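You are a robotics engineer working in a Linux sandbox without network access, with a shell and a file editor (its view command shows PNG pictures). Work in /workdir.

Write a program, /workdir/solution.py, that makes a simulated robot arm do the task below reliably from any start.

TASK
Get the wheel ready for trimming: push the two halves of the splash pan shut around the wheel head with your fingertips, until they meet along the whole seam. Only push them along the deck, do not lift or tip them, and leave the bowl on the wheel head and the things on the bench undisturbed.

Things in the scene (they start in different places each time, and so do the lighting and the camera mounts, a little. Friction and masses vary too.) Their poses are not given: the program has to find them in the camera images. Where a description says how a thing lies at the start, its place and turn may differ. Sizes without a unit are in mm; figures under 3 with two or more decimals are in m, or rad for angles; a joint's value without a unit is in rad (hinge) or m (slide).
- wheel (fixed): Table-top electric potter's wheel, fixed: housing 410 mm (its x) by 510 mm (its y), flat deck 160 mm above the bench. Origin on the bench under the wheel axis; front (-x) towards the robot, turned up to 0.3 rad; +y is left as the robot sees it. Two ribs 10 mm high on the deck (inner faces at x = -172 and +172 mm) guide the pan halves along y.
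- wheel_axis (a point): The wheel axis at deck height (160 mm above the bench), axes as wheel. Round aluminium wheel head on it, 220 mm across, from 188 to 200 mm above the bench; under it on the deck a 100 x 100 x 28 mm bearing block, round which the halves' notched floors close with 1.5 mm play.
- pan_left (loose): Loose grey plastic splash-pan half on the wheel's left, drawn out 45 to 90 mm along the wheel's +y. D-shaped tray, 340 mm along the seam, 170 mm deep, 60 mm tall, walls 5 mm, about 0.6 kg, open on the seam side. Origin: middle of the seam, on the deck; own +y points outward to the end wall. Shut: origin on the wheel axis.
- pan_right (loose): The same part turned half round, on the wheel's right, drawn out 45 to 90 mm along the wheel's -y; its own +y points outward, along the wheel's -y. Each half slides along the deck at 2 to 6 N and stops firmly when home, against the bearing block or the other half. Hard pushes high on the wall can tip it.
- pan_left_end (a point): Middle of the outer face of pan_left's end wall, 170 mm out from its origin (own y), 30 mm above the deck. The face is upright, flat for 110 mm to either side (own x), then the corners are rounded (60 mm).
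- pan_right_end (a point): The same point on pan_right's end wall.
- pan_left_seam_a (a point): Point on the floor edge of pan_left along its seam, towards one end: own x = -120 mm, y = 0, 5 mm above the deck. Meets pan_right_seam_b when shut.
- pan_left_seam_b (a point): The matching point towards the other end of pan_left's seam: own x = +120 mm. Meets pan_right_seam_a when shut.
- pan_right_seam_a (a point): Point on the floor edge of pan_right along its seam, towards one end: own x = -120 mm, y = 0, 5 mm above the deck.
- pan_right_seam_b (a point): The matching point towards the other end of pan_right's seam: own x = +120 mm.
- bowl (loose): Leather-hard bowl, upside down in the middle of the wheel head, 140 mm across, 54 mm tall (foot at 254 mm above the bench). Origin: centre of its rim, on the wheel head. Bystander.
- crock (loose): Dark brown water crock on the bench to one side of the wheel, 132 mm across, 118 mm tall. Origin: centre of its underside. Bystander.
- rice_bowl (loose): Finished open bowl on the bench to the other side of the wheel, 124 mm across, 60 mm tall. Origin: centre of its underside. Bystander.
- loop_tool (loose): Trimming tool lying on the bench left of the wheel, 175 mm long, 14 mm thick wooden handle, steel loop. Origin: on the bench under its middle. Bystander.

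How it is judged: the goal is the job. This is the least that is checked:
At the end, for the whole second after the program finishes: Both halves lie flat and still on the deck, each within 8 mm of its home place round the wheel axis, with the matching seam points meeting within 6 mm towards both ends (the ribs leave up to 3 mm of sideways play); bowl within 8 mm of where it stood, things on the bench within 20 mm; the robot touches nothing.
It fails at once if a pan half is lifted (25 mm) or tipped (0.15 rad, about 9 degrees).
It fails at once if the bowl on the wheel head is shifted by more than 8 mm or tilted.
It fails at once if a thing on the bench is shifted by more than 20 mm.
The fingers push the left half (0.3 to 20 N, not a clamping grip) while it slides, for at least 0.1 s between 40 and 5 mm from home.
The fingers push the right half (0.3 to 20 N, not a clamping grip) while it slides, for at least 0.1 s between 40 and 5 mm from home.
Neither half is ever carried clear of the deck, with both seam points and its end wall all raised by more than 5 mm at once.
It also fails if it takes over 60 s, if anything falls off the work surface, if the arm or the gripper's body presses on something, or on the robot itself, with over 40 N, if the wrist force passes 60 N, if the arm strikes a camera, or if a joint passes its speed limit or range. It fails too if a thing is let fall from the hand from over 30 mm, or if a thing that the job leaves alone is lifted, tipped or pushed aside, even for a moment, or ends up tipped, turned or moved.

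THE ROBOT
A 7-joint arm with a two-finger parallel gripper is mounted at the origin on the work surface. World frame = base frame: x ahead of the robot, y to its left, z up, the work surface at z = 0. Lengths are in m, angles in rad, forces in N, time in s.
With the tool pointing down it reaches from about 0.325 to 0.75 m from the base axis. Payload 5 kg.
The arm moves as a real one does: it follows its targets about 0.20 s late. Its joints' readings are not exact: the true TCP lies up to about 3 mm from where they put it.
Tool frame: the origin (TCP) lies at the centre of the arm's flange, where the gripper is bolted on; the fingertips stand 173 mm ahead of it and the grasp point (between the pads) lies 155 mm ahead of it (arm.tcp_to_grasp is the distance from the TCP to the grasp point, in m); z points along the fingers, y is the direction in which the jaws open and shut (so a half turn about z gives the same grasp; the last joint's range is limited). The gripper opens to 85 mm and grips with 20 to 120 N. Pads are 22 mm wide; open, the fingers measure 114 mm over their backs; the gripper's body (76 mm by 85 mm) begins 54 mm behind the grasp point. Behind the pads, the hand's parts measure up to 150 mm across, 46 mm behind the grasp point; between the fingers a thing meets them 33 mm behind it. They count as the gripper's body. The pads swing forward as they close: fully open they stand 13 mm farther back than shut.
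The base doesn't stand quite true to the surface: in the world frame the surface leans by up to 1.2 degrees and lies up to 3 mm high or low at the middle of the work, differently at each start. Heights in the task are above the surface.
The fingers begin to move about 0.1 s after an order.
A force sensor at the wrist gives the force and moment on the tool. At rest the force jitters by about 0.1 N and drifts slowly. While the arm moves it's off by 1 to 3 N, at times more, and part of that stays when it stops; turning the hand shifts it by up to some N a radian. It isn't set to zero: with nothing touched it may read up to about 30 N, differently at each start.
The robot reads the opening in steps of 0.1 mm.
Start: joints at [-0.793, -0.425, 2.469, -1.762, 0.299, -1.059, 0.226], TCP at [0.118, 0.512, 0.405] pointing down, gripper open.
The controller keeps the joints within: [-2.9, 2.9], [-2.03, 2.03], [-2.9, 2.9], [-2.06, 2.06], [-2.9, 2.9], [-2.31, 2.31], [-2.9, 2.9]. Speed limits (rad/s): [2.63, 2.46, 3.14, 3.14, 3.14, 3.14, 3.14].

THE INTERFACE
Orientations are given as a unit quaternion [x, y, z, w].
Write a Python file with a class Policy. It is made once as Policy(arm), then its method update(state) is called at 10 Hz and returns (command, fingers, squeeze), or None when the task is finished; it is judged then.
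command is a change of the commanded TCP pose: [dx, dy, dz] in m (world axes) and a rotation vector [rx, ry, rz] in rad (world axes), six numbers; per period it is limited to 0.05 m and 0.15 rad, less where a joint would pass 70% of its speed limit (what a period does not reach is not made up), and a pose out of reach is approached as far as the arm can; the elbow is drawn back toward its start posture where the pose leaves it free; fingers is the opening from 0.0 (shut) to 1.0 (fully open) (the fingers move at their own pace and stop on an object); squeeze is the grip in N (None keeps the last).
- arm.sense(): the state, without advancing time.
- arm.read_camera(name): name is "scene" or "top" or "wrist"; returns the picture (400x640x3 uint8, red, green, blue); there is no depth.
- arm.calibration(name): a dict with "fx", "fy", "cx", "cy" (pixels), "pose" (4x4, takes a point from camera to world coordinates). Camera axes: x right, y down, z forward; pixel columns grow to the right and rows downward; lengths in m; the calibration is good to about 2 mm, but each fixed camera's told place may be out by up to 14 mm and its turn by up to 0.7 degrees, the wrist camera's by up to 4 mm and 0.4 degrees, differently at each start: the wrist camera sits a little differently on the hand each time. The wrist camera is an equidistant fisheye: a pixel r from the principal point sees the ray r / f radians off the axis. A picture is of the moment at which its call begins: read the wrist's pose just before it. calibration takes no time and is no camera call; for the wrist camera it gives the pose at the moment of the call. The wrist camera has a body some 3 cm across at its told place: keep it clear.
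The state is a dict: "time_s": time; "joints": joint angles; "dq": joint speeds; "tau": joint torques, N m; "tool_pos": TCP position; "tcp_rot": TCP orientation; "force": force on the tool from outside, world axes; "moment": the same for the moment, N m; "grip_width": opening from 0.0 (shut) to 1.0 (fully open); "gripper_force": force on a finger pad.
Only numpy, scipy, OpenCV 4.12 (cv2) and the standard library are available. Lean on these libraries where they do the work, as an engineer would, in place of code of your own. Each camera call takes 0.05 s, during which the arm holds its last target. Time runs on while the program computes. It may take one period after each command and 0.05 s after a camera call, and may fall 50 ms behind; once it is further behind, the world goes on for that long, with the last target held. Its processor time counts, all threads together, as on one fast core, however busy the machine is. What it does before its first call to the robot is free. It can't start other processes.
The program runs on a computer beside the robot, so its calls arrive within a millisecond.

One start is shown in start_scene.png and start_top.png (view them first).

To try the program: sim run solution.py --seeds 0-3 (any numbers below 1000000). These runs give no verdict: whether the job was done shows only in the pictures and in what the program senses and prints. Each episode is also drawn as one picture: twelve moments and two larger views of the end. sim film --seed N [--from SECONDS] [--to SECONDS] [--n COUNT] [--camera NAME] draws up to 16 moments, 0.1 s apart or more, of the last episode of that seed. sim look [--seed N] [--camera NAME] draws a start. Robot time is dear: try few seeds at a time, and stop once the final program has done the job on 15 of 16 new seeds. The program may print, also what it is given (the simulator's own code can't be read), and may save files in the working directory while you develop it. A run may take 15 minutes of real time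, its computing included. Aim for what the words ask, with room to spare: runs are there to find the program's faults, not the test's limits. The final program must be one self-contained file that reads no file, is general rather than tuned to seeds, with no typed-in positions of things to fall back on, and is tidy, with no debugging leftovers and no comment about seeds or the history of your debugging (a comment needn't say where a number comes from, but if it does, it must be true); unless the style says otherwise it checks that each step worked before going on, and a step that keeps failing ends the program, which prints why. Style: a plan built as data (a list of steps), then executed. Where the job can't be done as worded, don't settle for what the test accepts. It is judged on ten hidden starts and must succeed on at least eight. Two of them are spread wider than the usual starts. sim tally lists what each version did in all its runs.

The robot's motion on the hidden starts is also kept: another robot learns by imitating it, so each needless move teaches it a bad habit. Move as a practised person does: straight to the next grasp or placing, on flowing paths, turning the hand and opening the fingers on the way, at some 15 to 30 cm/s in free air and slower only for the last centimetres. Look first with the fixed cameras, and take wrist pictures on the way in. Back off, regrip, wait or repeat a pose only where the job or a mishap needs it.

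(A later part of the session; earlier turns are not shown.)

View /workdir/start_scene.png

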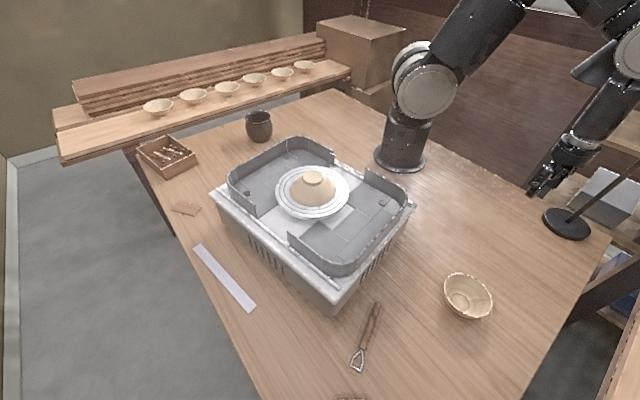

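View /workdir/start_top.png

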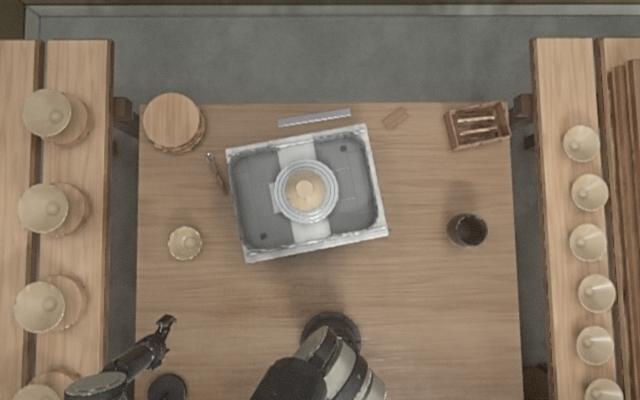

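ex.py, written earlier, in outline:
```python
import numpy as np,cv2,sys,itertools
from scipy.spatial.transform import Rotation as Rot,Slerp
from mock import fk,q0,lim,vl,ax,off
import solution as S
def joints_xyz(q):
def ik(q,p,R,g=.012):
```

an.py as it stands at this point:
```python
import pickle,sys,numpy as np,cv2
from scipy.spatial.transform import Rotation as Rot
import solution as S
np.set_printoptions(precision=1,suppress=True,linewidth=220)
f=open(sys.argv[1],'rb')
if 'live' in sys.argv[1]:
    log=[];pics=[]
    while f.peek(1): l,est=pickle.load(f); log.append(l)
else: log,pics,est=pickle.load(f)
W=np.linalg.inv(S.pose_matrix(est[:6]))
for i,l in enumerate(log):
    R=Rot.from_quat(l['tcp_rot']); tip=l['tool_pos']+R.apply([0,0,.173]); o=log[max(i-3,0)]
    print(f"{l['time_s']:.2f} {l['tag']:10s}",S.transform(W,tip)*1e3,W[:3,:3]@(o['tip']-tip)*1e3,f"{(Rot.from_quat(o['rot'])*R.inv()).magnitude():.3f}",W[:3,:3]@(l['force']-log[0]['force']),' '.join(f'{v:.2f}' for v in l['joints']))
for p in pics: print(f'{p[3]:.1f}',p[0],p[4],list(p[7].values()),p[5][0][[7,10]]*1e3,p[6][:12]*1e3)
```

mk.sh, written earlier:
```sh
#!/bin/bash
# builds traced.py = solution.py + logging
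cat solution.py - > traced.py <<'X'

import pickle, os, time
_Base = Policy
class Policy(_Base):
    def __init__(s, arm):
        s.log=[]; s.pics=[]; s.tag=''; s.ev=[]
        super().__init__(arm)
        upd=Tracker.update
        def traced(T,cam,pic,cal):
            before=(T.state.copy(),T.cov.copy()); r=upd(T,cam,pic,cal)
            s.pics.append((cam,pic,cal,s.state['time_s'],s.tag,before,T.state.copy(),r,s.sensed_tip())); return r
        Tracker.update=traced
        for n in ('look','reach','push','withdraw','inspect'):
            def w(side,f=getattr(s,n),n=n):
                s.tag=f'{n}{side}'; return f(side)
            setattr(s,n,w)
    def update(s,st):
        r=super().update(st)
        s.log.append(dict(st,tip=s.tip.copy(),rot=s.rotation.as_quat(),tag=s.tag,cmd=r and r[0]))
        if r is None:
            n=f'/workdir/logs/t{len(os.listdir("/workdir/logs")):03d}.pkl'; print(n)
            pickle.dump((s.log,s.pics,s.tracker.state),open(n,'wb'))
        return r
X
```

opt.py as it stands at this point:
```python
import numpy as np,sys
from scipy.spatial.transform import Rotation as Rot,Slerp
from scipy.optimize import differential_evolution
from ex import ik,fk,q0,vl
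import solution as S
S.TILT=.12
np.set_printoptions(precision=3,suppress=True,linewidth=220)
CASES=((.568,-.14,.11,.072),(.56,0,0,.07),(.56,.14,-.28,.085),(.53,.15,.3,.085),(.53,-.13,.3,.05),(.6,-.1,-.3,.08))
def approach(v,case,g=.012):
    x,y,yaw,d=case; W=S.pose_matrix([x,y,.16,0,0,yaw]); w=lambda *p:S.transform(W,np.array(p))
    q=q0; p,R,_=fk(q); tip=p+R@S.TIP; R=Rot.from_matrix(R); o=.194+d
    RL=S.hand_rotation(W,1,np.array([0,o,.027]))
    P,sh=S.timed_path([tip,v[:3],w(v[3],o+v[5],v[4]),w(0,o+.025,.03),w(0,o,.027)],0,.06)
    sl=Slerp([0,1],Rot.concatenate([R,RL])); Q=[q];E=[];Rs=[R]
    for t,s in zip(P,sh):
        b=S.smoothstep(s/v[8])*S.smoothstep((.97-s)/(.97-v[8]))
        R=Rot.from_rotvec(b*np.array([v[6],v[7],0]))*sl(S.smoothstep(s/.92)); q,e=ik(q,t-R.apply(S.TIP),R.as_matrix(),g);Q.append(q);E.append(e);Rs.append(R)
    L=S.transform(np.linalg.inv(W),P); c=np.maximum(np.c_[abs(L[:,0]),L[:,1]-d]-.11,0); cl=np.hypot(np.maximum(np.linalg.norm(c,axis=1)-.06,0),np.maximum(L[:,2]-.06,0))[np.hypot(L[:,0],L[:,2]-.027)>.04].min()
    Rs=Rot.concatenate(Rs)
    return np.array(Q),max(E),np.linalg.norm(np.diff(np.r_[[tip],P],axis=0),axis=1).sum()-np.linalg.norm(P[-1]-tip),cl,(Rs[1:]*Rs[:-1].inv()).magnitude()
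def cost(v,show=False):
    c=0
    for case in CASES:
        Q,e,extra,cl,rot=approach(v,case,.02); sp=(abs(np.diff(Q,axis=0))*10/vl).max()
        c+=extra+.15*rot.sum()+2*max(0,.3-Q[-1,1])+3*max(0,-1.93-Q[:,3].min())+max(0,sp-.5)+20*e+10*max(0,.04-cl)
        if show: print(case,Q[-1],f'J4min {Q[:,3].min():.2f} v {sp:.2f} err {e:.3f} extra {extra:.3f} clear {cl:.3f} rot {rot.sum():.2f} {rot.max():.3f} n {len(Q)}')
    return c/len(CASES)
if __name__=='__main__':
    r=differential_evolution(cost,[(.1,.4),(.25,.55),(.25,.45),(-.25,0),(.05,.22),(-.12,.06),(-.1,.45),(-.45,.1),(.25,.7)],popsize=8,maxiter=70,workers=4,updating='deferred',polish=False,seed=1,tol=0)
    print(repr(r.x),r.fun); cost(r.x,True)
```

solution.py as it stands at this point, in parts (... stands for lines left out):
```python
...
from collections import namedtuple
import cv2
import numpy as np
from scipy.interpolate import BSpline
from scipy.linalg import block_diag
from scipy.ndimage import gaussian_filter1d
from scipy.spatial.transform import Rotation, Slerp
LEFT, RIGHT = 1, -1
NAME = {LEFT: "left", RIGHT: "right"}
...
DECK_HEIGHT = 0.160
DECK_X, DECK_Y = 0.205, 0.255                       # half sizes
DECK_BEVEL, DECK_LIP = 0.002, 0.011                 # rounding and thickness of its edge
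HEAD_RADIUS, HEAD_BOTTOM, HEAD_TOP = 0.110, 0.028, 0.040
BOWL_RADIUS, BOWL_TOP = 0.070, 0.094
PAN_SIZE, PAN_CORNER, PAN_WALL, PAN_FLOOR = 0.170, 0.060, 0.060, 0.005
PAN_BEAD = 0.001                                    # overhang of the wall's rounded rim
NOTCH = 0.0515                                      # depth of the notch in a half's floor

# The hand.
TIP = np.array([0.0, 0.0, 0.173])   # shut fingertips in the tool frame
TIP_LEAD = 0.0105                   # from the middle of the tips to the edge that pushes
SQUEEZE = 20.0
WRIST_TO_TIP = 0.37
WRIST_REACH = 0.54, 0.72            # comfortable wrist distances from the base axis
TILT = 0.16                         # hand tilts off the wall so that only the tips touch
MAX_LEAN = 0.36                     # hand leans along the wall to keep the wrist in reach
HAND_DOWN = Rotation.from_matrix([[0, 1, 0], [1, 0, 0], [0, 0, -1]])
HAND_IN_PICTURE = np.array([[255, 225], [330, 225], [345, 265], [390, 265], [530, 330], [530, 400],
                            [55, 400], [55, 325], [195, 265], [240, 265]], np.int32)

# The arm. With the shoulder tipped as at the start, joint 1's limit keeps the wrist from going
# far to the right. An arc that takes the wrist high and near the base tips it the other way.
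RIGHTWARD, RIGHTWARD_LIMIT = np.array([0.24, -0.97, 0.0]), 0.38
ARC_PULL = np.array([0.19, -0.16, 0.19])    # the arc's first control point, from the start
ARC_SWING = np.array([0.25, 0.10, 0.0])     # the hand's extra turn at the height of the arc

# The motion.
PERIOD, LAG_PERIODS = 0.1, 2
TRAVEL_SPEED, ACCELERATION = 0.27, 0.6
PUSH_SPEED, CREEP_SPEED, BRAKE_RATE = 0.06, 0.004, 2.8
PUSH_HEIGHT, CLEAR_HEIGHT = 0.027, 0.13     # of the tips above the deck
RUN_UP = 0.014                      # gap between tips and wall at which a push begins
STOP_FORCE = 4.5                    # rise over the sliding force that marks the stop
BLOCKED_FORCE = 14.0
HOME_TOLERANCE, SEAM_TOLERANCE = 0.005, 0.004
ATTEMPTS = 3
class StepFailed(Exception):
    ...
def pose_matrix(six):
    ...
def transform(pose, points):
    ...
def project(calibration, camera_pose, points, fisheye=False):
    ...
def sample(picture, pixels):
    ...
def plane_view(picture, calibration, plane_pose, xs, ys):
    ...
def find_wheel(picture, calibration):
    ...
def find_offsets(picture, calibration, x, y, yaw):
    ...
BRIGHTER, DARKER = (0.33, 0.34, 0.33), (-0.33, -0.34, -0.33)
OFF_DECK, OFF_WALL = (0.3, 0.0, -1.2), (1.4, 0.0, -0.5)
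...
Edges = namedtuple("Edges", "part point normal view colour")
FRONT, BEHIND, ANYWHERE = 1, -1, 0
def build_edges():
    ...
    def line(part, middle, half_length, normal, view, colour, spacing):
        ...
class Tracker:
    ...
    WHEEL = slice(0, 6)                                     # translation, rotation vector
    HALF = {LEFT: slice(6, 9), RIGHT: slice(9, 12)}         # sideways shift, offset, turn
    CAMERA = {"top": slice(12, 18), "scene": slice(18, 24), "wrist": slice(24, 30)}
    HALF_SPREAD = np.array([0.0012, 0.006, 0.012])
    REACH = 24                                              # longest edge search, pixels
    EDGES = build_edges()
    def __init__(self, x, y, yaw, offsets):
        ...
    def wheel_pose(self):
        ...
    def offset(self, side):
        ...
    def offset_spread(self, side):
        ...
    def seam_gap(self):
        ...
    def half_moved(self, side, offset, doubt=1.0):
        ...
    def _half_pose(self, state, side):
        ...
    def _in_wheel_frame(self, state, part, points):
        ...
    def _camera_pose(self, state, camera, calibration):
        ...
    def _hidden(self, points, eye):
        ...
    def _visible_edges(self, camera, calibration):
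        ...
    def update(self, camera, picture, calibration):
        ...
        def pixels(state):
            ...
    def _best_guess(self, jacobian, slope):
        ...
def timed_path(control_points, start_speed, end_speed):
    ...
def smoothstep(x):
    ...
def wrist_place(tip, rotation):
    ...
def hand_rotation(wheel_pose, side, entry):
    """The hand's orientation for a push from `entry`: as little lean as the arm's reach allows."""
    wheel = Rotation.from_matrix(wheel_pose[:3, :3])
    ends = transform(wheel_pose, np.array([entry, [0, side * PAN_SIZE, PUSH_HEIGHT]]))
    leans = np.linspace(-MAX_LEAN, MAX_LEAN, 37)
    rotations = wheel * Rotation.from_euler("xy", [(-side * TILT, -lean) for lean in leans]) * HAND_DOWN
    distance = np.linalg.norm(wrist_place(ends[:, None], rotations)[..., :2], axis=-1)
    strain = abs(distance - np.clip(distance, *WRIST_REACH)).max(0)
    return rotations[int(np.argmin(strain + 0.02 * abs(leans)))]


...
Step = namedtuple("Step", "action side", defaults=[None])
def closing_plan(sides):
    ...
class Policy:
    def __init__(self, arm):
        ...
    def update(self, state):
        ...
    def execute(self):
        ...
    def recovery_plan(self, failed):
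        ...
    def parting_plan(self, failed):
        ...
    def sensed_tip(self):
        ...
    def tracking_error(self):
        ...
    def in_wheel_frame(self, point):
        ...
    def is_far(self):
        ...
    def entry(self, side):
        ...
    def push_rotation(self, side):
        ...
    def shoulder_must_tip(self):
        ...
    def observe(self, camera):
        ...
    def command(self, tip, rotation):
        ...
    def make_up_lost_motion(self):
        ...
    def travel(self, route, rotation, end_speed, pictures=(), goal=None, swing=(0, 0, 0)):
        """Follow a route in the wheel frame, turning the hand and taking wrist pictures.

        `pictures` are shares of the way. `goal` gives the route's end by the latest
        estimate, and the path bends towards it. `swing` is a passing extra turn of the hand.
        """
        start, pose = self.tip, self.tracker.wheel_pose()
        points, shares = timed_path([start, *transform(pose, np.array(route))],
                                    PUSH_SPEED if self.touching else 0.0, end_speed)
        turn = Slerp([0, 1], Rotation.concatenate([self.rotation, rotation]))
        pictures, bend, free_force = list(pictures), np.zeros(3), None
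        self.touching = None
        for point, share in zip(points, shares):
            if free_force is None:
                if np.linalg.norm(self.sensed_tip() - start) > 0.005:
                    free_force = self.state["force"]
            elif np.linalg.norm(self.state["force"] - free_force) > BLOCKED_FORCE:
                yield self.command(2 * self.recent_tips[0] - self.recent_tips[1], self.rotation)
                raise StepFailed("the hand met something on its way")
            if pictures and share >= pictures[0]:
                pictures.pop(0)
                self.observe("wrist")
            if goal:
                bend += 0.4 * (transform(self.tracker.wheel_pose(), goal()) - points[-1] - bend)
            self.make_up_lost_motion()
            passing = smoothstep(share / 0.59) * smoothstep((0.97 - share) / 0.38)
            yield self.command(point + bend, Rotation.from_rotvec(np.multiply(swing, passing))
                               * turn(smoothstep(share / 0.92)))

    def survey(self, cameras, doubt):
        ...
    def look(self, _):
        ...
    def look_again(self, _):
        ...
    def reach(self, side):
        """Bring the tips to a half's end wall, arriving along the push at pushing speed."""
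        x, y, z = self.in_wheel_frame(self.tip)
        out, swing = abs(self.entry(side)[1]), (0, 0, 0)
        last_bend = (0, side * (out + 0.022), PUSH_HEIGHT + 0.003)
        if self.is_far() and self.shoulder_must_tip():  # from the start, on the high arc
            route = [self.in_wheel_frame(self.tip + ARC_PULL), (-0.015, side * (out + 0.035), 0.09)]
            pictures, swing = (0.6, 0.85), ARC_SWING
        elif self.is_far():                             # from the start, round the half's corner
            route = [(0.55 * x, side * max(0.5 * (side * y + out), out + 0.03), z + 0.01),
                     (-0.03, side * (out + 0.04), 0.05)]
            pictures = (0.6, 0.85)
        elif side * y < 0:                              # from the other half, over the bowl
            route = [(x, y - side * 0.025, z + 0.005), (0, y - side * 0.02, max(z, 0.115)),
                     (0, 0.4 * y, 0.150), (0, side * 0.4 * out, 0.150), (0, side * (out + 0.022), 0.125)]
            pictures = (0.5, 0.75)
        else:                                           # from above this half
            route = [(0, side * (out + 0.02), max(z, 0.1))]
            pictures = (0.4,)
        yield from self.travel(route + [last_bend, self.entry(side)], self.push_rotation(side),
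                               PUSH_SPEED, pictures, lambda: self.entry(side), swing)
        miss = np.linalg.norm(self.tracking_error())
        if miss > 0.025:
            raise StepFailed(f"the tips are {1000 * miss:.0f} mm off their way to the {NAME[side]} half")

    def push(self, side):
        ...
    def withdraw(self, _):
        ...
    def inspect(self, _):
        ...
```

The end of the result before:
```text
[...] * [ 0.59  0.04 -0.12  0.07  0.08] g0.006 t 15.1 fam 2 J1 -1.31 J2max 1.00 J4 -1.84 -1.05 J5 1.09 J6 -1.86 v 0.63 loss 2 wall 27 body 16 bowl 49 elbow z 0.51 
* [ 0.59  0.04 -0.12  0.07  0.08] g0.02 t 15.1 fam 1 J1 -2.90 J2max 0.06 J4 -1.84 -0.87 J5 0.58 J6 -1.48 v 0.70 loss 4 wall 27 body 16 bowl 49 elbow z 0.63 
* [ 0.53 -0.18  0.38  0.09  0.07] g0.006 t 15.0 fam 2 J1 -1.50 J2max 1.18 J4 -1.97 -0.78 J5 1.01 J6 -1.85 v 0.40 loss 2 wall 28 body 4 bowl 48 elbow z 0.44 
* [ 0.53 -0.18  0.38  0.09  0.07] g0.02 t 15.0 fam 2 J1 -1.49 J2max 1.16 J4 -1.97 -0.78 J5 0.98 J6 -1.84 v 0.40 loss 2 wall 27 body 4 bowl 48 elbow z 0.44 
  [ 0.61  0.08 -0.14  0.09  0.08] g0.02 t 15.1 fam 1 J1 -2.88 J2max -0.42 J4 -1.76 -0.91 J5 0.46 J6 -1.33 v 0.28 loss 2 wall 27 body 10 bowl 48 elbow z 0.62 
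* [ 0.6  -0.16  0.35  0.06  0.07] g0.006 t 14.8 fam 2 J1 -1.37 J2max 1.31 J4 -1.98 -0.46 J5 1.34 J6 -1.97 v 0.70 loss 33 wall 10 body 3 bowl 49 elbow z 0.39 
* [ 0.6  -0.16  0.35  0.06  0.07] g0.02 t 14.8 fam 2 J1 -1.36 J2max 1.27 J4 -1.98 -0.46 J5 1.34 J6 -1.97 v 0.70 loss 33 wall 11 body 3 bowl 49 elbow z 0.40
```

```bash
cd /workdir; sed -i 's/0.54, 0.72 /0.54, 0.70 /; s/MAX_LEAN = 0.36/MAX_LEAN = 0.4 /; s/MAX_LEAN, 37/MAX_LEAN, 41/; s/TILT = 0.16 /TILT = 0.17 /' solution.py; cat > opt2.py <<'E'
import numpy as np
from multiprocessing import Pool
import opt, solution as S
S.TILT=.17
from ex import vl
CASES=((.6,.09,.01,.09),(.6,.05,-.2,.085),(.58,.0,-.33,.09),(.53,-.14,.3,.05),(.55,.11,.3,.06))
def cost(v,show=False):
    c=0
    for case in CASES:
        Q,e,extra,cl,rot=opt.approach(v,case,.02); sp=(abs(np.diff(Q,axis=0))*10/vl).max()
        c+=extra+.15*rot.sum()+2*max(0,.3-Q[-1,1])+3*max(0,-1.95-Q[:,3].min())+2*max(0,sp-.42)+20*e+10*max(0,.04-cl)
        if show: print(case,Q[-1],f'J4min {Q[:,3].min():.2f} v {sp:.2f} err {e:.3f} extra {extra:.3f} clear {cl:.3f} rot {rot.sum():.2f} {rot.max():.3f} n {len(Q)}')
    return c/len(CASES)
if __name__=='__main__':
    m=np.array([0.307,0.354,0.422,-0.015,0.091,0.035,0.252,0.099,0.588]); sd=np.array([.025,.025,.025,.03,.025,.02,.05,.05,.05]); C=np.diag(sd**2); rng=np.random.default_rng(0)
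    with Pool(4) as p:
        for it in range(25):
            X=rng.multivariate_normal(m,C,64); X[:,3]=np.minimum(X[:,3],0); f=np.array(p.map(cost,X)); E=X[np.argsort(f)[:12]]
            C=.7*C+.3*((E-m).T@(E-m))/len(E); m=E.mean(0)
    print(repr(m),cost(m,True))
E
time OMP_NUM_THREADS=1 OPENBLAS_NUM_THREADS=1 python3 opt2.py
```

```text
(0.6, 0.09, 0.01, 0.09) [ 0.094  0.952  1.368 -1.259 -1.107 -1.716 -0.29 ] J4min -1.93 v 0.42 err 0.000 extra 0.107 clear 0.044 rot 0.76 0.063 n 28
(0.6, 0.05, -0.2, 0.085) [ 0.049  0.958  1.316 -1.274 -1.213 -1.674 -0.126] J4min -1.94 v 0.41 err 0.000 extra 0.093 clear 0.043 rot 0.71 0.062 n 30
(0.58, 0.0, -0.33, 0.09) [-0.027  0.954  1.314 -1.278 -1.201 -1.687 -0.071] J4min -1.94 v 0.41 err 0.000 extra 0.083 clear 0.044 rot 0.73 0.060 n 31
(0.53, -0.14, 0.3, 0.05) [-0.648  0.67   1.65  -1.951 -0.622 -1.591 -0.673] J4min -1.95 v 0.38 err 0.000 extra 0.068 clear 0.070 rot 0.99 0.059 n 28
(0.55, 0.11, 0.3, 0.06) [-0.058  0.773  1.472 -1.67  -0.838 -1.591 -0.355] J4min -1.94 v 0.43 err 0.000 extra 0.116 clear 0.049 rot 0.93 0.074 n 25
array([ 0.339,  0.302,  0.388, -0.035,  0.088,  0.032,  0.289,  0.217,  0.514]) 0.2231984373720551

real	2m38.146s
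user	10m4.824s
sys	0m0.266s
```

```bash
cd /workdir; sed -i 's/\[0.19, -0.16, 0.19\]/[0.22, -0.21, 0.16]/; s/\[0.25, 0.10, 0.0\]/[0.29, 0.22, 0.0]/; s/(-0.015, side \* (out + 0.035), 0.09)/(-0.035, side * (out + 0.035), 0.09)/; s/smoothstep(share \/ 0.59) \* smoothstep((0.97 - share) \/ 0.38)/smoothstep(share \/ 0.51) * smoothstep((0.97 - share) \/ 0.46)/' solution.py; OMP_NUM_THREADS=1 OPENBLAS_NUM_THREADS=1 python3 dry.py; rm live/*; ./mk.sh; sim run traced.py --seeds 3
```

```text
usual 2 flagged of 122
  [ 0.55  0.13 -0.11  0.05  0.04] g0.006 t 13.6 fam 1 J1 -2.66 J2max -0.31 J4 -1.77 -1.03 J5 0.48 J6 -1.34 v 0.29 loss 2 wall 27 body 13 bowl 48 elbow z 0.65 
  [ 0.58  0.09 -0.16  0.08  0.08] g0.02 t 14.9 fam 1 J1 -2.85 J2max -0.34 J4 -1.77 -1.03 J5 0.49 J6 -1.27 v 0.31 loss 2 wall 27 body 9 bowl 48 elbow z 0.64 
  [0.56 0.05 0.1  0.06 0.06] g0.006 t 14.3 fam 2 J1 -1.19 J2max 0.92 J4 -1.93 -1.39 J5 0.89 J6 -1.72 v 0.40 loss 2 wall 29 body 17 bowl 48 elbow z 0.54 
  [ 0.55 -0.03  0.06  0.09  0.05] g0.02 t 14.5 fam 2 J1 -1.29 J2max 0.94 J4 -1.93 -1.37 J5 0.83 J6 -1.76 v 0.40 loss 2 wall 27 body 17 bowl 49 elbow z 0.53 
  [ 0.55 -0.02  0.11  0.05  0.08] g0.006 t 14.4 fam 2 J1 -1.25 J2max 1.00 J4 -1.95 -1.22 J5 0.85 J6 -1.84 v 0.42 loss 2 wall 27 body 17 bowl 49 elbow z 0.51 
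  [ 0.57 -0.04  0.05  0.09  0.08] g0.02 t 15.1 fam 2 J1 -1.24 J2max 1.00 J4 -1.93 -1.17 J5 0.87 J6 -1.85 v 0.41 loss 2 wall 27 body 17 bowl 49 elbow z 0.51 
  [ 0.54 -0.06  0.26  0.07  0.08] g0.006 t 14.7 fam 2 J1 -1.35 J2max 1.05 J4 -1.96 -1.15 J5 0.89 J6 -1.78 v 0.40 loss 2 wall 27 body 12 bowl 49 elbow z 0.49 
  [ 0.56 -0.1   0.13  0.09  0.06] g0.02 t 14.5 fam 2 J1 -1.32 J2max 1.03 J4 -1.95 -1.12 J5 0.89 J6 -1.81 v 0.45 loss 2 wall 27 body 14 bowl 49 elbow z 0.50 
* [ 0.54 -0.13  0.26  0.08  0.08] g0.006 t 14.9 fam 2 J1 -1.56 J2max 1.11 J4 -1.95 -1.19 J5 0.88 J6 -1.64 v 0.38 loss 2 wall 27 body 4 bowl 49 elbow z 0.47 
* [ 0.54 -0.13  0.26  0.08  0.08] g0.02 t 14.9 fam 2 J1 -1.55 J2max 1.09 J4 -1.95 -1.19 J5 0.86 J6 -1.63 v 0.38 loss 2 wall 27 body 4 bowl 49 elbow z 0.47 
  [ 0.57 -0.13  0.11  0.07  0.09] g0.006 t 15.1 fam 2 J1 -1.51 J2max 1.08 J4 -1.96 -1.16 J5 0.91 J6 -1.67 v 0.45 loss 2 wall 27 body 7 bowl 49 elbow z 0.48 
wide 26 flagged of 120
  [ 0.58 -0.04 -0.12  0.09  0.05] g0.006 t 14.8 fam 2 J1 -1.36 J2max 0.93 J4 -1.92 -1.27 J5 0.98 J6 -1.81 v 0.40 loss 2 wall 27 body 17 bowl 49 elbow z 0.54 
* [ 0.5  -0.16  0.35  0.08  0.05] g0.006 t 14.4 fam 1 J1 -2.90 J2max -0.02 J4 -1.89 -1.17 J5 1.03 J6 -1.59 v 0.70 loss 835 wall 0 body 5 bowl 48 elbow z 0.69 FAILED
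* [ 0.5  -0.16  0.35  0.08  0.05] g0.02 t 14.4 fam 1 J1 -2.90 J2max -0.02 J4 -1.89 -1.18 J5 1.04 J6 -1.58 v 0.70 loss 842 wall 0 body 5 bowl 48 elbow z 0.69 FAILED
* [ 0.59  0.17 -0.21  0.09  0.07] g0.006 t 15.0 fam 1 J1 -2.60 J2max -0.29 J4 -1.76 -0.66 J5 0.48 J6 -1.42 v 0.30 loss 2 wall 27 body 2 bowl 47 elbow z 0.57 
* [ 0.59  0.17 -0.21  0.09  0.07] g0.02 t 15.0 fam 1 J1 -2.60 J2max -0.29 J4 -1.76 -0.66 J5 0.49 J6 -1.42 v 0.30 loss 2 wall 27 body 2 bowl 47 elbow z 0.57 
  [ 0.52 -0.03 -0.07  0.05  0.06] g0.006 t 14.1 fam 2 J1 -1.50 J2max 0.86 J4 -1.94 -1.59 J5 0.81 J6 -1.63 v 0.42 loss 2 wall 29 body 17 bowl 48 elbow z 0.57 
  [0.58 0.01 0.26 0.09 0.07] g0.02 t 15.0 fam 2 J1 -1.18 J2max 1.03 J4 -1.94 -1.15 J5 0.88 J6 -1.76 v 0.42 loss 2 wall 27 body 13 bowl 49 elbow z 0.50 
* [ 0.58  0.11 -0.27  0.07  0.05] g0.006 t 14.1 fam 1 J1 -2.67 J2max -0.27 J4 -1.76 -1.07 J5 0.50 J6 -1.25 v 0.33 loss 2 wall 27 body 2 bowl 47 elbow z 0.63 
* [ 0.58  0.11 -0.27  0.07  0.05] g0.02 t 14.1 fam 1 J1 -2.66 J2max -0.27 J4 -1.76 -1.07 J5 0.50 J6 -1.25 v 0.33 loss 2 wall 27 body 2 bowl 47 elbow z 0.63 
* [ 0.62  0.08 -0.35  0.07  0.08] g0.006 t 15.2 fam 1 J1 -2.80 J2max -0.34 J4 -1.76 -0.80 J5 0.48 J6 -1.34 v 0.30 loss 2 wall 27 body 2 bowl 47 elbow z 0.59 
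* [ 0.62  0.08 -0.35  0.07  0.08] g0.02 t 15.2 fam 1 J1 -2.79 J2max -0.34 J4 -1.76 -0.80 J5 0.49 J6 -1.34 v 0.30 loss 2 wall 27 body 2 bowl 47 elbow z 0.59 
* [ 0.58  0.16 -0.37  0.05  0.09] g0.006 t 15.0 fam 1 J1 -2.65 J2max -0.32 J4 -1.76 -0.62 J5 0.55 J6 -1.48 v 0.28 loss 2 wall 29 body 2 bowl 46 elbow z 0.56 
* [ 0.58  0.16 -0.37  0.05  0.09] g0.02 t 15.0 fam 1 J1 -2.65 J2max -0.32 J4 -1.76 -0.62 J5 0.55 J6 -1.48 v 0.28 loss 2 wall 29 body 2 bowl 46 elbow z 0.56 
* [ 0.55  0.18 -0.1   0.08  0.07] g0.006 t 14.5 fam 1 J1 -2.58 J2max -0.24 J4 -1.76 -1.06 J5 0.50 J6 -1.26 v 0.34 loss 2 wall 29 body 4 bowl 47 elbow z 0.64 
* [ 0.55  0.18 -0.1   0.08  0.07] g0.02 t 14.5 fam 1 J1 -2.58 J2max -0.24 J4 -1.76 -1.06 J5 0.50 J6 -1.25 v 0.34 loss 2 wall 29 body 4 bowl 47 elbow z 0.64 
* [ 0.56  0.18 -0.17  0.04  0.09] g0.006 t 14.2 fam 1 J1 -2.60 J2max -0.26 J4 -1.76 -1.05 J5 0.50 J6 -1.24 v 0.31 loss 2 wall 27 body 4 bowl 47 elbow z 0.63 
* [ 0.56  0.18 -0.17  0.04  0.09] g0.02 t 14.2 fam 1 J1 -2.60 J2max -0.27 J4 -1.76 -1.05 J5 0.50 J6 -1.24 v 0.31 loss 2 wall 27 body 4 bowl 47 elbow z 0.63 
* [ 0.56 -0.13  0.34  0.09  0.08] g0.006 t 15.3 fam 2 J1 -1.49 J2max 1.16 J4 -1.97 -0.91 J5 0.94 J6 -1.73 v 0.38 loss 2 wall 27 body 2 bowl 49 elbow z 0.44 
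* [ 0.56 -0.13  0.34  0.09  0.08] g0.02 t 15.3 fam 2 J1 -1.48 J2max 1.15 J4 -1.97 -0.90 J5 0.92 J6 -1.72 v 0.37 loss 2 wall 27 body 2 bowl 49 elbow z 0.45 
* [ 0.61  0.18 -0.28  0.07  0.06] g0.006 t 14.6 fam 1 J1 -2.56 J2max -0.34 J4 -1.76 -0.37 J5 0.48 J6 -1.59 v 0.33 loss 2 wall 30 body 2 bowl 46 elbow z 0.52 
* [ 0.61  0.18 -0.28  0.07  0.06] g0.02 t 14.6 fam 1 J1 -2.55 J2max -0.34 J4 -1.76 -0.37 J5 0.48 J6 -1.59 v 0.33 loss 2 wall 30 body 2 bowl 46 elbow z 0.52 
* [ 0.54  0.12 -0.33  0.08  0.08] g0.006 t 14.9 fam 1 J1 -2.70 J2max -0.22 J4 -1.76 -0.97 J5 0.56 J6 -1.36 v 0.36 loss 2 wall 27 body 2 bowl 47 elbow z 0.61 
* [ 0.54  0.12 -0.33  0.08  0.08] g0.02 t 14.9 fam 1 J1 -2.70 J2max -0.22 J4 -1.76 -0.97 J5 0.55 J6 -1.36 v 0.36 loss 2 wall 27 body 2 bowl 47 elbow z 0.61 
  [ 0.61  0.01 -0.15  0.08  0.09] g0.006 t 15.5 fam 2 J1 -1.30 J2max 0.96 J4 -1.93 -1.22 J5 1.13 J6 -1.76 v 0.40 loss 2 wall 27 body 12 bowl 48 elbow z 0.53 
* [ 0.51 -0.17  0.29  0.09  0.06] g0.006 t 14.8 fam 2 J1 -1.65 J2max 1.12 J4 -1.97 -1.20 J5 0.85 J6 -1.67 v 0.70 loss 5 wall 26 body 2 bowl 48 elbow z 0.46 
* [ 0.51 -0.17  0.29  0.09  0.06] g0.02 t 14.8 fam 2 J1 -1.64 J2max 1.12 J4 -1.98 -1.21 J5 0.85 J6 -1.68 v 0.70 loss 6 wall 24 body 2 bowl 48 elbow z 0.46 
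* [ 0.53 -0.18  0.38  0.09  0.07] g0.006 t 14.8 fam 1 J1 -2.90 J2max 0.01 J4 -1.90 -1.14 J5 1.02 J6 -1.56 v 0.70 loss 1273 wall 12 body 6 bowl 46 elbow z 0.72 FAILED
* [ 0.53 -0.18  0.38  0.09  0.07] g0.02 t 14.7 fam 1 J1 -2.90 J2max 0.01 J4 -1.90 -1.14 J5 1.02 J6 -1.56 v 0.70 loss 1269 wall 12 body 6 bowl 46 elbow z 0.72 FAILED
  [ 0.61  0.08 -0.14  0.09  0.08] g0.02 t 15.1 fam 1 J1 -2.88 J2max -0.38 J4 -1.76 -1.08 J5 0.48 J6 -1.32 v 0.32 loss 2 wall 27 body 6 bowl 47 elbow z 0.64 
* [ 0.6  -0.16  0.35  0.06  0.07] g0.006 t 14.7 fam 2 J1 -1.40 J2max 1.33 J4 -1.98 -0.45 J5 1.32 J6 -1.95 v 0.70 loss 25 wall 12 body 2 bowl 49 elbow z 0.38 
* [ 0.6  -0.16  0.35  0.06  0.07] g0.02 t 14.7 fam 2 J1 -1.38 J2max 1.29 J4 -1.98 -0.45 J5 1.32 J6 -1.95 v 0.70 loss 27 wall 12 body 2 bowl 49 elbow z 0.40 
seed 3: ran (14.96 s, 0.11 s of it while the program computed)
  peaks (forces smoothed over 0.04 s; joint_speed as a share of its limit): {'wrist_N': 9.04, 'joint_speed': 0.43}
  printed:
    pan shut, seam gap measured at 0.0 mm
    /workdir/logs/t004.pkl
seed 3 drawn, picture: /workdir/pics/film_20_3.png
1 run
```

```bash
cd /workdir; python3 an.py logs/t004.pkl | awk 'NR<36 || (NR>58 && NR%3==0) || /wrist|top|scene/'; python3 - <<'E'
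s=open('opt.py').read()
s=s.replace("""        b=S.smoothstep(s/v[8])*S.smoothstep((.97-s)/(.97-v[8]))
        R=Rot.from_rotvec(b*np.array([v[6],v[7],0]))*sl(S.smoothstep(s/.92));""","""        R=sl(S.smoothstep(s/v[8])+S.smoothstep((s-v[8])/(.95-v[8])));""")
s=s.replace("sl=Slerp([0,1],Rot.concatenate([R,RL]))","sl=Slerp([0,1,2],Rot.concatenate([R,Rot.from_rotvec([v[6],v[7],v[9]])*R,RL]))")
open('opt.py','w').write(s)
s=open('opt2.py').read()
s=s.replace("(.53,-.14,.3,.05),","(.51,-.18,.38,.08),(.5,-.16,.3,.045),")
s=s.replace("[0.307,0.354,0.422,-0.015,0.091,0.035,0.252,0.099,0.588]","[0.339,0.302,0.388,-0.035,0.088,0.032,0.2,0.17,0.5,.1]").replace(".05,.05,.05]",".07,.07,.05,.1]")
open('opt2.py','w').write(s)
E
OMP_NUM_THREADS=1 OPENBLAS_NUM_THREADS=1 python3 opt2.py
```

View /workdir/pics/film_20_3.png

```text
0.00 reach1     [-444.5  506.7   79.6] [ 2.7 -2.8  2. ] 0.000 [0. 0. 0.] -0.79 -0.43 2.47 -1.76 0.30 -1.06 0.23
0.31 reach1     [-444.5  506.7   79.6] [ 2.7 -2.9  2. ] 0.000 [-0.   0.1 -0.1] -0.79 -0.43 2.47 -1.76 0.30 -1.06 0.23
0.41 reach1     [-443.4  506.2   80.2] [ 1.7 -2.3  1.4] 0.001 [-0.2  0.6 -0.6] -0.79 -0.42 2.47 -1.76 0.30 -1.06 0.23
0.51 reach1     [-439.8  502.4   82. ] [-1.9  1.5 -0.4] 0.002 [-1.1 -0.5 -0.1] -0.79 -0.41 2.46 -1.77 0.29 -1.06 0.22
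0.61 reach1     [-433.8  496.1   86. ] [-3.5  3.1 -1.2] 0.002 [-1.   0.9  0.2] -0.79 -0.39 2.45 -1.78 0.28 -1.07 0.22
0.71 reach1     [-424.6  486.9   92.8] [-4.   3.4 -1.6] 0.002 [-0.5  0.8 -0.9] -0.78 -0.36 2.44 -1.80 0.26 -1.07 0.21
0.81 reach1     [-411.9  474.6  101.9] [-4.1  3.1 -2. ] 0.004 [-0.3  1.  -2.2] -0.78 -0.30 2.42 -1.83 0.24 -1.08 0.20
0.91 reach1     [-396.7  460.   112.6] [-3.2  1.7 -2.1] 0.005 [ 0.3  1.8 -1. ] -0.77 -0.23 2.39 -1.86 0.20 -1.09 0.18
1.01 reach1     [-380.5  444.6  123.8] [-2.1  0.6 -2.5] 0.005 [-0.1  0.5 -0.8] -0.77 -0.14 2.37 -1.89 0.17 -1.10 0.16
1.11 reach1     [-364.8  429.5  134.4] [-0.1 -0.8 -3. ] 0.011 [ 0.9 -0.2 -1.1] -0.78 -0.05 2.36 -1.91 0.13 -1.12 0.14
1.21 reach1     [-348.   414.6  144.4] [ 1.4 -2.1 -3.4] 0.019 [-0.3 -0.2 -0.9] -0.81 0.04 2.35 -1.92 0.10 -1.14 0.09
1.31 reach1     [-328.7  398.1  152.8] [ 1.  -1.6 -3. ] 0.021 [-0.2 -0.4 -0.1] -0.84 0.10 2.33 -1.91 0.10 -1.16 0.03
1.41 reach1     [-306.6  381.1  160. ] [-1.6 -0.3 -2.4] 0.017 [ 0.5 -0.5 -0.9] -0.87 0.13 2.28 -1.90 0.11 -1.19 -0.07
1.51 reach1     [-282.8  363.4  165.5] [-5.2  2.1 -1.1] 0.008 [-1.  -1.  -1.7] -0.86 0.14 2.17 -1.87 0.12 -1.22 -0.17
1.61 reach1     [-259.   346.5  170.4] [-8.1  4.2 -0.6] 0.018 [-0.5 -1.3  1.6] -0.81 0.16 2.04 -1.83 0.11 -1.27 -0.26
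1.71 reach1     [-239.2  334.   175. ] [-6.1  2.6 -1.4] 0.024 [ 0.8 -0.5  1.1] -0.74 0.21 1.93 -1.80 0.06 -1.32 -0.31
1.81 reach1     [-219.9  323.8  177. ] [-2.7 -0.3 -1.7] 0.016 [-0.  -0.6 -0.4] -0.68 0.28 1.86 -1.76 -0.01 -1.37 -0.33
1.96 reach1     [-190.   309.2  171.8] [-9.2  2.4  2.6] 0.010 [ 0.8 -1.7 -0.6] -0.59 0.39 1.78 -1.70 -0.13 -1.45 -0.34
2.06 reach1     [-170.3  300.8  166.7] [-5.1  0.8  3.7] 0.005 [-2.  -0.   0.3] -0.54 0.44 1.74 -1.66 -0.20 -1.49 -0.35
2.16 reach1     [-148.   294.4  160.2] [-4.   1.9  2.7] 0.005 [-0.9 -0.5  0.1] -0.47 0.48 1.69 -1.62 -0.29 -1.54 -0.34
2.26 reach1     [-126.5  291.1  149.5] [-2.6  1.2  2.5] 0.003 [ 1.4 -0.2 -0.4] -0.40 0.54 1.64 -1.59 -0.39 -1.59 -0.34
2.36 reach1     [-105.9  289.8  135. ] [-1.3  0.3  3.1] 0.002 [ 0.3  0.9 -0.6] -0.32 0.59 1.60 -1.55 -0.49 -1.63 -0.34
2.51 reach1     [-80.8 290.3 110.4] [-5.7 -1.3 11.7] 0.015 [-1.4 -0.1 -0.9] -0.23 0.67 1.53 -1.51 -0.62 -1.67 -0.34
2.61 reach1     [-64.6 289.2  97.1] [-2.2 -0.9  7.8] 0.007 [-0.3  0.2 -1.4] -0.18 0.71 1.50 -1.48 -0.69 -1.69 -0.34
2.71 reach1     [-46.5 286.7  82.9] [-1.2  0.1  4.2] 0.007 [ 0.3 -0.2 -0.8] -0.14 0.76 1.46 -1.45 -0.77 -1.70 -0.35
2.81 reach1     [-31.4 284.6  65.3] [ 1.9 -0.5  3.2] 0.014 [ 0.2  0.2 -0.7] -0.10 0.80 1.43 -1.43 -0.83 -1.71 -0.36
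2.91 reach1     [-20.5 280.4  47.5] [ 5.7 -0.6  4.2] 0.019 [-0.8  0.4 -2.4] -0.08 0.84 1.41 -1.41 -0.87 -1.71 -0.37
3.01 push1      [-12.6 274.4  34.1] [ 7.3 -0.9  4.9] 0.020 [-0.8  0.3 -1.6] -0.08 0.86 1.39 -1.41 -0.90 -1.69 -0.38
3.11 push1      [ -6.2 266.1  29.2] [ 5.3 -0.7  2.4] 0.013 [-1.4  0.9 -1.6] -0.09 0.86 1.38 -1.41 -0.91 -1.68 -0.39
3.21 push1      [ -0.8 256.8  30.9] [ 0.9  0.6 -1.9] 0.003 [-0.5 -0.8 -0.5] -0.10 0.85 1.37 -1.42 -0.91 -1.67 -0.40
3.31 push1      [  3.1 249.4  34. ] [-1.5  2.  -4. ] 0.007 [ 0.1 -0.8  0. ] -0.12 0.84 1.36 -1.43 -0.90 -1.66 -0.41
3.41 push1      [  3.5 244.   34.1] [-1.2  1.4 -3.7] 0.007 [-0.4  0.1 -0. ] -0.13 0.83 1.36 -1.44 -0.90 -1.65 -0.41
3.51 push1      [  2.5 239.1  31.7] [-0.5  0.3 -2. ] 0.004 [-0.1  2.3  1.9] -0.14 0.83 1.35 -1.45 -0.89 -1.64 -0.42
3.61 push1      [  1.4 233.2  29.3] [-0.1  0.2 -0.5] 0.001 [-0.4  2.5  1.3] -0.15 0.82 1.35 -1.47 -0.88 -1.63 -0.42
3.71 push1      [  0.9 227.   28.1] [-0.   0.4 -0. ] 0.001 [-0.2  2.4  1.3] -0.16 0.82 1.35 -1.48 -0.88 -1.62 -0.43
6.26 push1      [  0.1 178.6  29.1] [-0.  -0.  -0.1] 0.000 [-0.1  1.8 -1.5] -0.26 0.76 1.33 -1.57 -0.84 -1.55 -0.47
6.56 push1      [  0.2 177.9  29.1] [-0.2 -0.6 -0.1] 0.001 [ 1.4  7.8 -1.1] -0.26 0.76 1.33 -1.58 -0.83 -1.55 -0.47
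6.86 reach-1    [  0.3 180.5  31.2] [-0.3 -0.1 -2.3] 0.004 [-0.4  0.2 -1.1] -0.26 0.76 1.33 -1.57 -0.83 -1.56 -0.47
7.16 reach-1    [ -1.  197.9  57.2] [ 1.4  0.3 -1.9] 0.008 [-0.5  0.4 -1.7] -0.23 0.75 1.36 -1.50 -0.81 -1.62 -0.49
7.46 reach-1    [  2.  168.8 111.7] [-0.8  3.5 -2.3] 0.006 [-0.4  0.7  0.1] -0.32 0.66 1.40 -1.47 -0.74 -1.66 -0.57
7.76 reach-1    [  3.2  97.8 142.6] [-1.6  3.4 -3.1] 0.005 [-1.2 -0.1 -0.2] -0.52 0.57 1.46 -1.51 -0.64 -1.63 -0.70
8.06 reach-1    [  3.   16.8 152.8] [-1.4  4.4 -3.9] 0.007 [ 0.2 -0.4 -0.4] -0.75 0.52 1.51 -1.54 -0.56 -1.58 -0.87
8.41 reach-1    [  2.1 -64.2 153.1] [-0.9  4.9 -3.8] 0.007 [-0.5 -0.6  0.2] -0.93 0.54 1.54 -1.52 -0.53 -1.57 -1.04
8.71 reach-1    [   1.4 -143.6  148.2] [-0.7  3.8 -4. ] 0.007 [ 0.2  0.3 -0.8] -1.05 0.62 1.55 -1.44 -0.54 -1.61 -1.19
9.06 reach-1    [   1.6 -223.6  133.7] [-1.   4.  -3.3] 0.008 [ 0.7  1.3 -0.1] -1.11 0.73 1.53 -1.31 -0.61 -1.69 -1.35
9.36 reach-1    [   0.3 -280.1   93.1] [ 0.2 -1.1  0. ] 0.005 [-1.3 -0.4  0.8] -1.12 0.84 1.49 -1.24 -0.68 -1.70 -1.45
9.66 push-1     [  -0.1 -290.    41.6] [ 0.5 -3.4 -2.2] 0.003 [-0.7 -0.4 -0.5] -1.13 0.90 1.44 -1.29 -0.72 -1.62 -1.46
9.96 push-1     [   0.7 -274.3   29.2] [-0.3  0.5 -2.9] 0.003 [-0.3 -0.5 -0.4] -1.12 0.88 1.42 -1.36 -0.71 -1.56 -1.43
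10.26 push-1     [   0.7 -255.5   25.9] [-0.3 -0.3 -0.9] 0.001 [-0.  -2.7  1.7] -1.11 0.86 1.41 -1.40 -0.68 -1.52 -1.40
10.56 push-1     [   0.3 -237.3   25.5] [-0.1 -0.5 -0.4] 0.000 [-0.3 -0.6 -1.2] -1.10 0.84 1.41 -1.44 -0.66 -1.49 -1.37
10.86 push-1     [   0.3 -219.3   25.9] [-0.1 -0.6 -0.2] 0.000 [ 0.1 -0.7 -1.3] -1.09 0.82 1.41 -1.48 -0.64 -1.46 -1.34
11.21 push-1     [   0.4 -200.6   26.5] [-0.2 -1.3 -0.4] 0.000 [ 0.1 -1.  -0.4] -1.08 0.80 1.41 -1.51 -0.63 -1.43 -1.31
11.51 push-1     [   0.3 -189.2   26.5] [-0.1  0.1 -0.2] 0.000 [-0.3 -1.  -0.7] -1.08 0.79 1.41 -1.53 -0.62 -1.42 -1.29
11.81 push-1     [   0.3 -183.5   26.5] [-0.   0.2 -0.1] 0.000 [-0.3 -1.6 -1.8] -1.07 0.78 1.40 -1.54 -0.61 -1.41 -1.28
12.11 push-1     [   0.2 -181.2   26.6] [ 0.1  0.2 -0.1] 0.001 [-0.3 -2.5 -2.5] -1.07 0.78 1.40 -1.55 -0.61 -1.41 -1.28
12.41 push-1     [   0.3 -180.1   26.7] [ 0.1  0.3 -0.1] 0.001 [-0.1 -6.2 -3.4] -1.07 0.78 1.40 -1.55 -0.61 -1.41 -1.28
12.71 withdrawNone [   0.5 -183.7   29. ] [-0.2  0.9 -2.4] 0.003 [ 0.   1.  -0.6] -1.07 0.78 1.40 -1.54 -0.61 -1.42 -1.29
13.01 withdrawNone [   0.  -197.8   62.9] [ 0.4 -1.2 -3.2] 0.006 [ 0.   0.2 -0.5] -1.08 0.76 1.43 -1.46 -0.58 -1.50 -1.32
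13.31 inspectNone [   1.1 -196.6  117.3] [-0.6  1.6  1. ] 0.005 [-1.1 -0.6  0.7] -1.09 0.71 1.47 -1.37 -0.54 -1.61 -1.33
0.0 top lookNone [157, 71, 40] [72. 78.] [589.1  15.9 160.3  -0.9  -3.3  50.8  -0.4  63.   -3.8   0.7  82.9   8.2]
0.0 scene lookNone [106, 62, 48] [63.  82.9] [590.1  22.1 159.6   1.4 -12.4  51.   -0.1  63.5  -4.5   1.2  83.2   5.9]
1.8 wrist reach1 [21, 42, 0] [63.5 83.2] [588.6  28.6 159.    2.9 -11.6  51.5  -0.1  63.4  -3.1   1.2  83.2   6. ]
2.4 wrist reach1 [24, 25, 0] [63.4 83.2] [588.8  28.8 159.3   3.3 -11.6  51.6  -0.1  63.2  -3.2   1.2  83.3   5.9]
4.0 wrist push1 [37, 21, 0] [28.7 83.3] [590.2  28.3 158.6   2.1 -12.6  51.9   0.   26.7   2.    1.2  83.3   6. ]
8.1 wrist reach-1 [34, 26, 14] [-4.3 83.3] [589.5  28.8 157.6   2.7 -13.8  51.2   0.4  -1.6   2.5   1.2  84.1   3.8]
8.7 wrist reach-1 [38, 5, 44] [-1.6 84.1] [589.4  28.8 157.1   4.  -14.7  52.    0.3  -1.5   2.9   1.6  85.    3.1]
11.0 wrist push-1 [27, 0, 27] [-1.5 32.4] [589.1  28.9 157.3   4.1 -14.3  51.5   0.3  -1.5   3.   -0.4  33.3  -4.2]
13.5 wrist inspectNone [50, 0, 31] [-1.5  0.2] [589.   28.7 157.2   4.6 -15.   52.   -0.   -1.5   0.    0.   -0.3   0.1]
13.5 scene inspectNone [130, 33, 34] [-1.5 -0.3] [589.   29.1 157.2   3.6 -15.5  52.3   0.2   0.3  -0.3   0.1  -0.3  -0.1]
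13.5 top inspectNone [178, 38, 17] [ 0.3 -0.3] [589.   29.1 157.2   3.4 -15.2  52.3   0.8   0.2  -1.    0.3  -0.4  -0.8]
(0.6, 0.09, 0.01, 0.09) [ 0.082  0.964  1.399 -1.265 -1.126 -1.734 -0.281] J4min -1.93 v 0.41 err 0.000 extra 0.186 clear 0.044 rot 0.58 0.041 n 32
(0.6, 0.05, -0.2, 0.085) [ 0.043  0.964  1.333 -1.277 -1.224 -1.684 -0.122] J4min -1.94 v 0.37 err 0.000 extra 0.161 clear 0.042 rot 0.71 0.054 n 33
(0.58, 0.0, -0.33, 0.09) [-0.031  0.958  1.325 -1.281 -1.208 -1.694 -0.068] J4min -1.94 v 0.38 err 0.000 extra 0.143 clear 0.044 rot 0.76 0.058 n 34
(0.51, -0.18, 0.38, 0.08) [-0.671  0.789  1.774 -1.982 -0.574 -1.781 -0.646] J4min -1.98 v 0.41 err 0.000 extra 0.092 clear 0.075 rot 0.79 0.067 n 29
(0.5, -0.16, 0.3, 0.045) [-0.709  0.772  1.764 -1.967 -0.601 -1.739 -0.622] J4min -1.97 v 0.42 err 0.000 extra 0.088 clear 0.076 rot 0.69 0.055 n 29
(0.55, 0.11, 0.3, 0.06) [-0.079  0.802  1.526 -1.679 -0.862 -1.624 -0.331] J4min -1.92 v 0.41 err 0.000 extra 0.199 clear 0.053 rot 0.67 0.061 n 29
array([ 0.351,  0.175,  0.415, -0.027,  0.07 ,  0.072,  0.018,  0.161,  0.456,  0.151]) 0.2758228548005416
```

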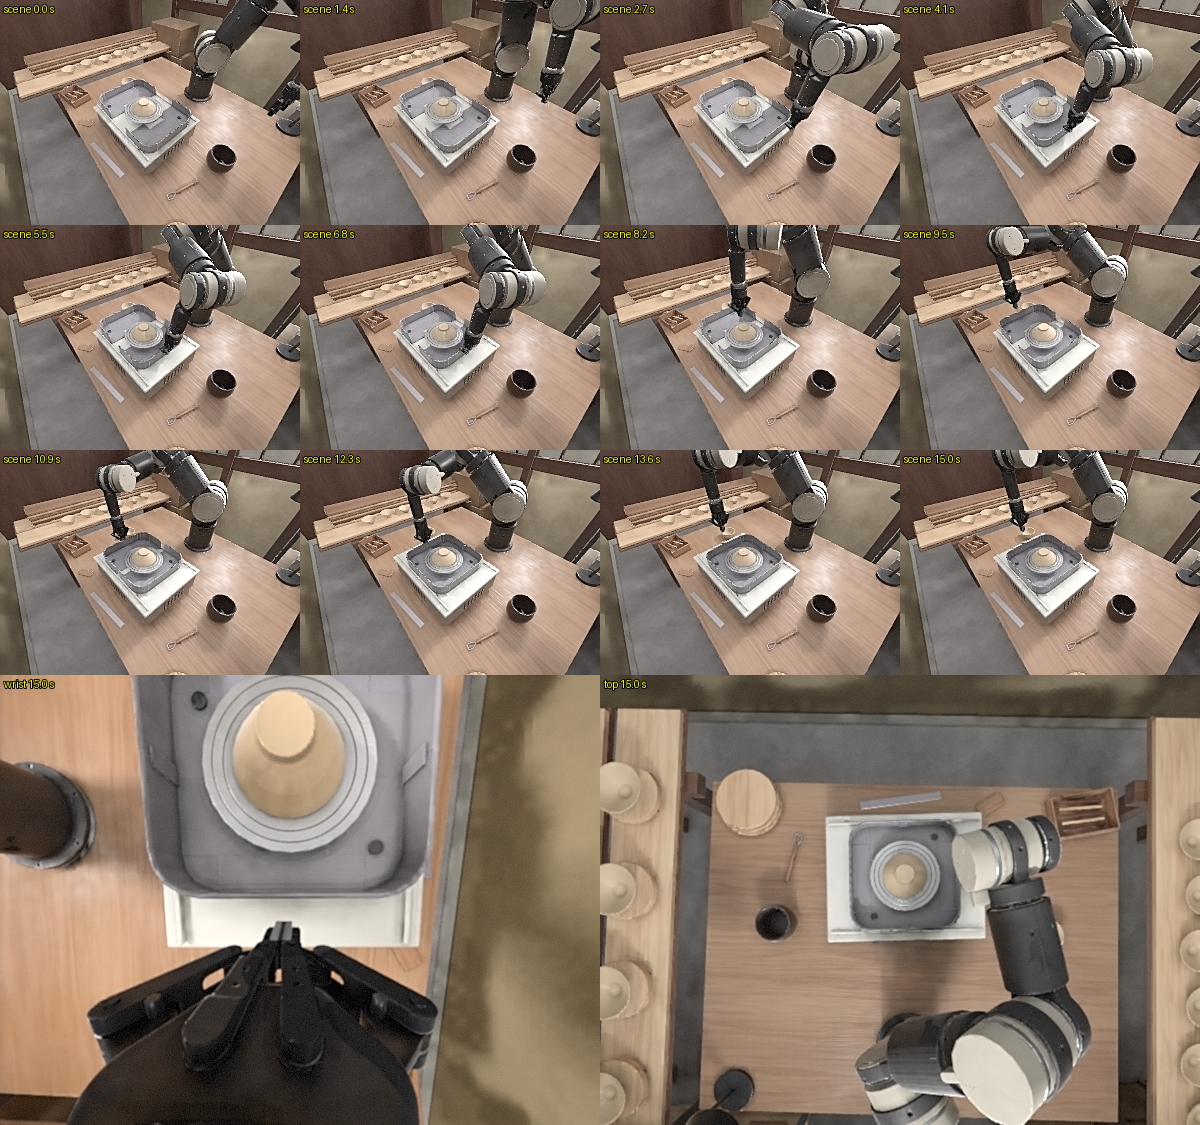

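```bash
cd /workdir; python3 - <<'E'
s=open('opt.py').read()
s=s.replace("""        R=sl(S.smoothstep(s/v[8])+S.smoothstep((s-v[8])/(.95-v[8])));""","""        b=S.smoothstep(s/v[8])*S.smoothstep((.97-s)/(.97-v[8]))
        R=Rot.from_rotvec(b*np.array([v[6],v[7],0]))*sl(S.smoothstep(s/.92));""")
s=s.replace("sl=Slerp([0,1,2],Rot.concatenate([R,Rot.from_rotvec([v[6],v[7],v[9]])*R,RL]))","sl=Slerp([0,1],Rot.concatenate([R,RL]))")
open('opt.py','w').write(s)
s=open('opt2.py').read()
s=s.replace("[0.339,0.302,0.388,-0.035,0.088,0.032,0.2,0.17,0.5,.1]","[0.339,0.302,0.388,-0.035,0.088,0.032,0.29,0.2,0.51]").replace(".07,.07,.05,.1]",".05,.05,.05]").replace("c+=extra+","c+=1.5*extra+")
open('opt2.py','w').write(s)
E
OMP_NUM_THREADS=1 OPENBLAS_NUM_THREADS=1 python3 opt2.py
```

```text
(0.6, 0.09, 0.01, 0.09) [ 0.098  0.948  1.358 -1.256 -1.101 -1.711 -0.292] J4min -1.93 v 0.44 err 0.000 extra 0.090 clear 0.045 rot 0.75 0.069 n 28
(0.6, 0.05, -0.2, 0.085) [ 0.054  0.954  1.306 -1.271 -1.207 -1.668 -0.128] J4min -1.94 v 0.42 err 0.000 extra 0.080 clear 0.043 rot 0.69 0.067 n 30
(0.58, 0.0, -0.33, 0.09) [-0.023  0.951  1.305 -1.276 -1.195 -1.682 -0.073] J4min -1.94 v 0.42 err 0.000 extra 0.073 clear 0.043 rot 0.71 0.065 n 31
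(0.51, -0.18, 0.38, 0.08) [-0.637  0.708  1.669 -1.97  -0.548 -1.706 -0.722] J4min -1.97 v 0.41 err 0.000 extra 0.061 clear 0.075 rot 1.12 0.068 n 27
(0.5, -0.16, 0.3, 0.045) [-0.688  0.722  1.699 -1.96  -0.583 -1.691 -0.669] J4min -1.96 v 0.42 err 0.000 extra 0.058 clear 0.076 rot 1.05 0.065 n 27
(0.55, 0.11, 0.3, 0.06) [-0.057  0.773  1.471 -1.67  -0.837 -1.59  -0.355] J4min -1.95 v 0.48 err 0.000 extra 0.094 clear 0.050 rot 0.94 0.084 n 24
array([ 0.288,  0.341,  0.378, -0.028,  0.084,  0.027,  0.311,  0.204,  0.558]) 0.28951396194006435
```

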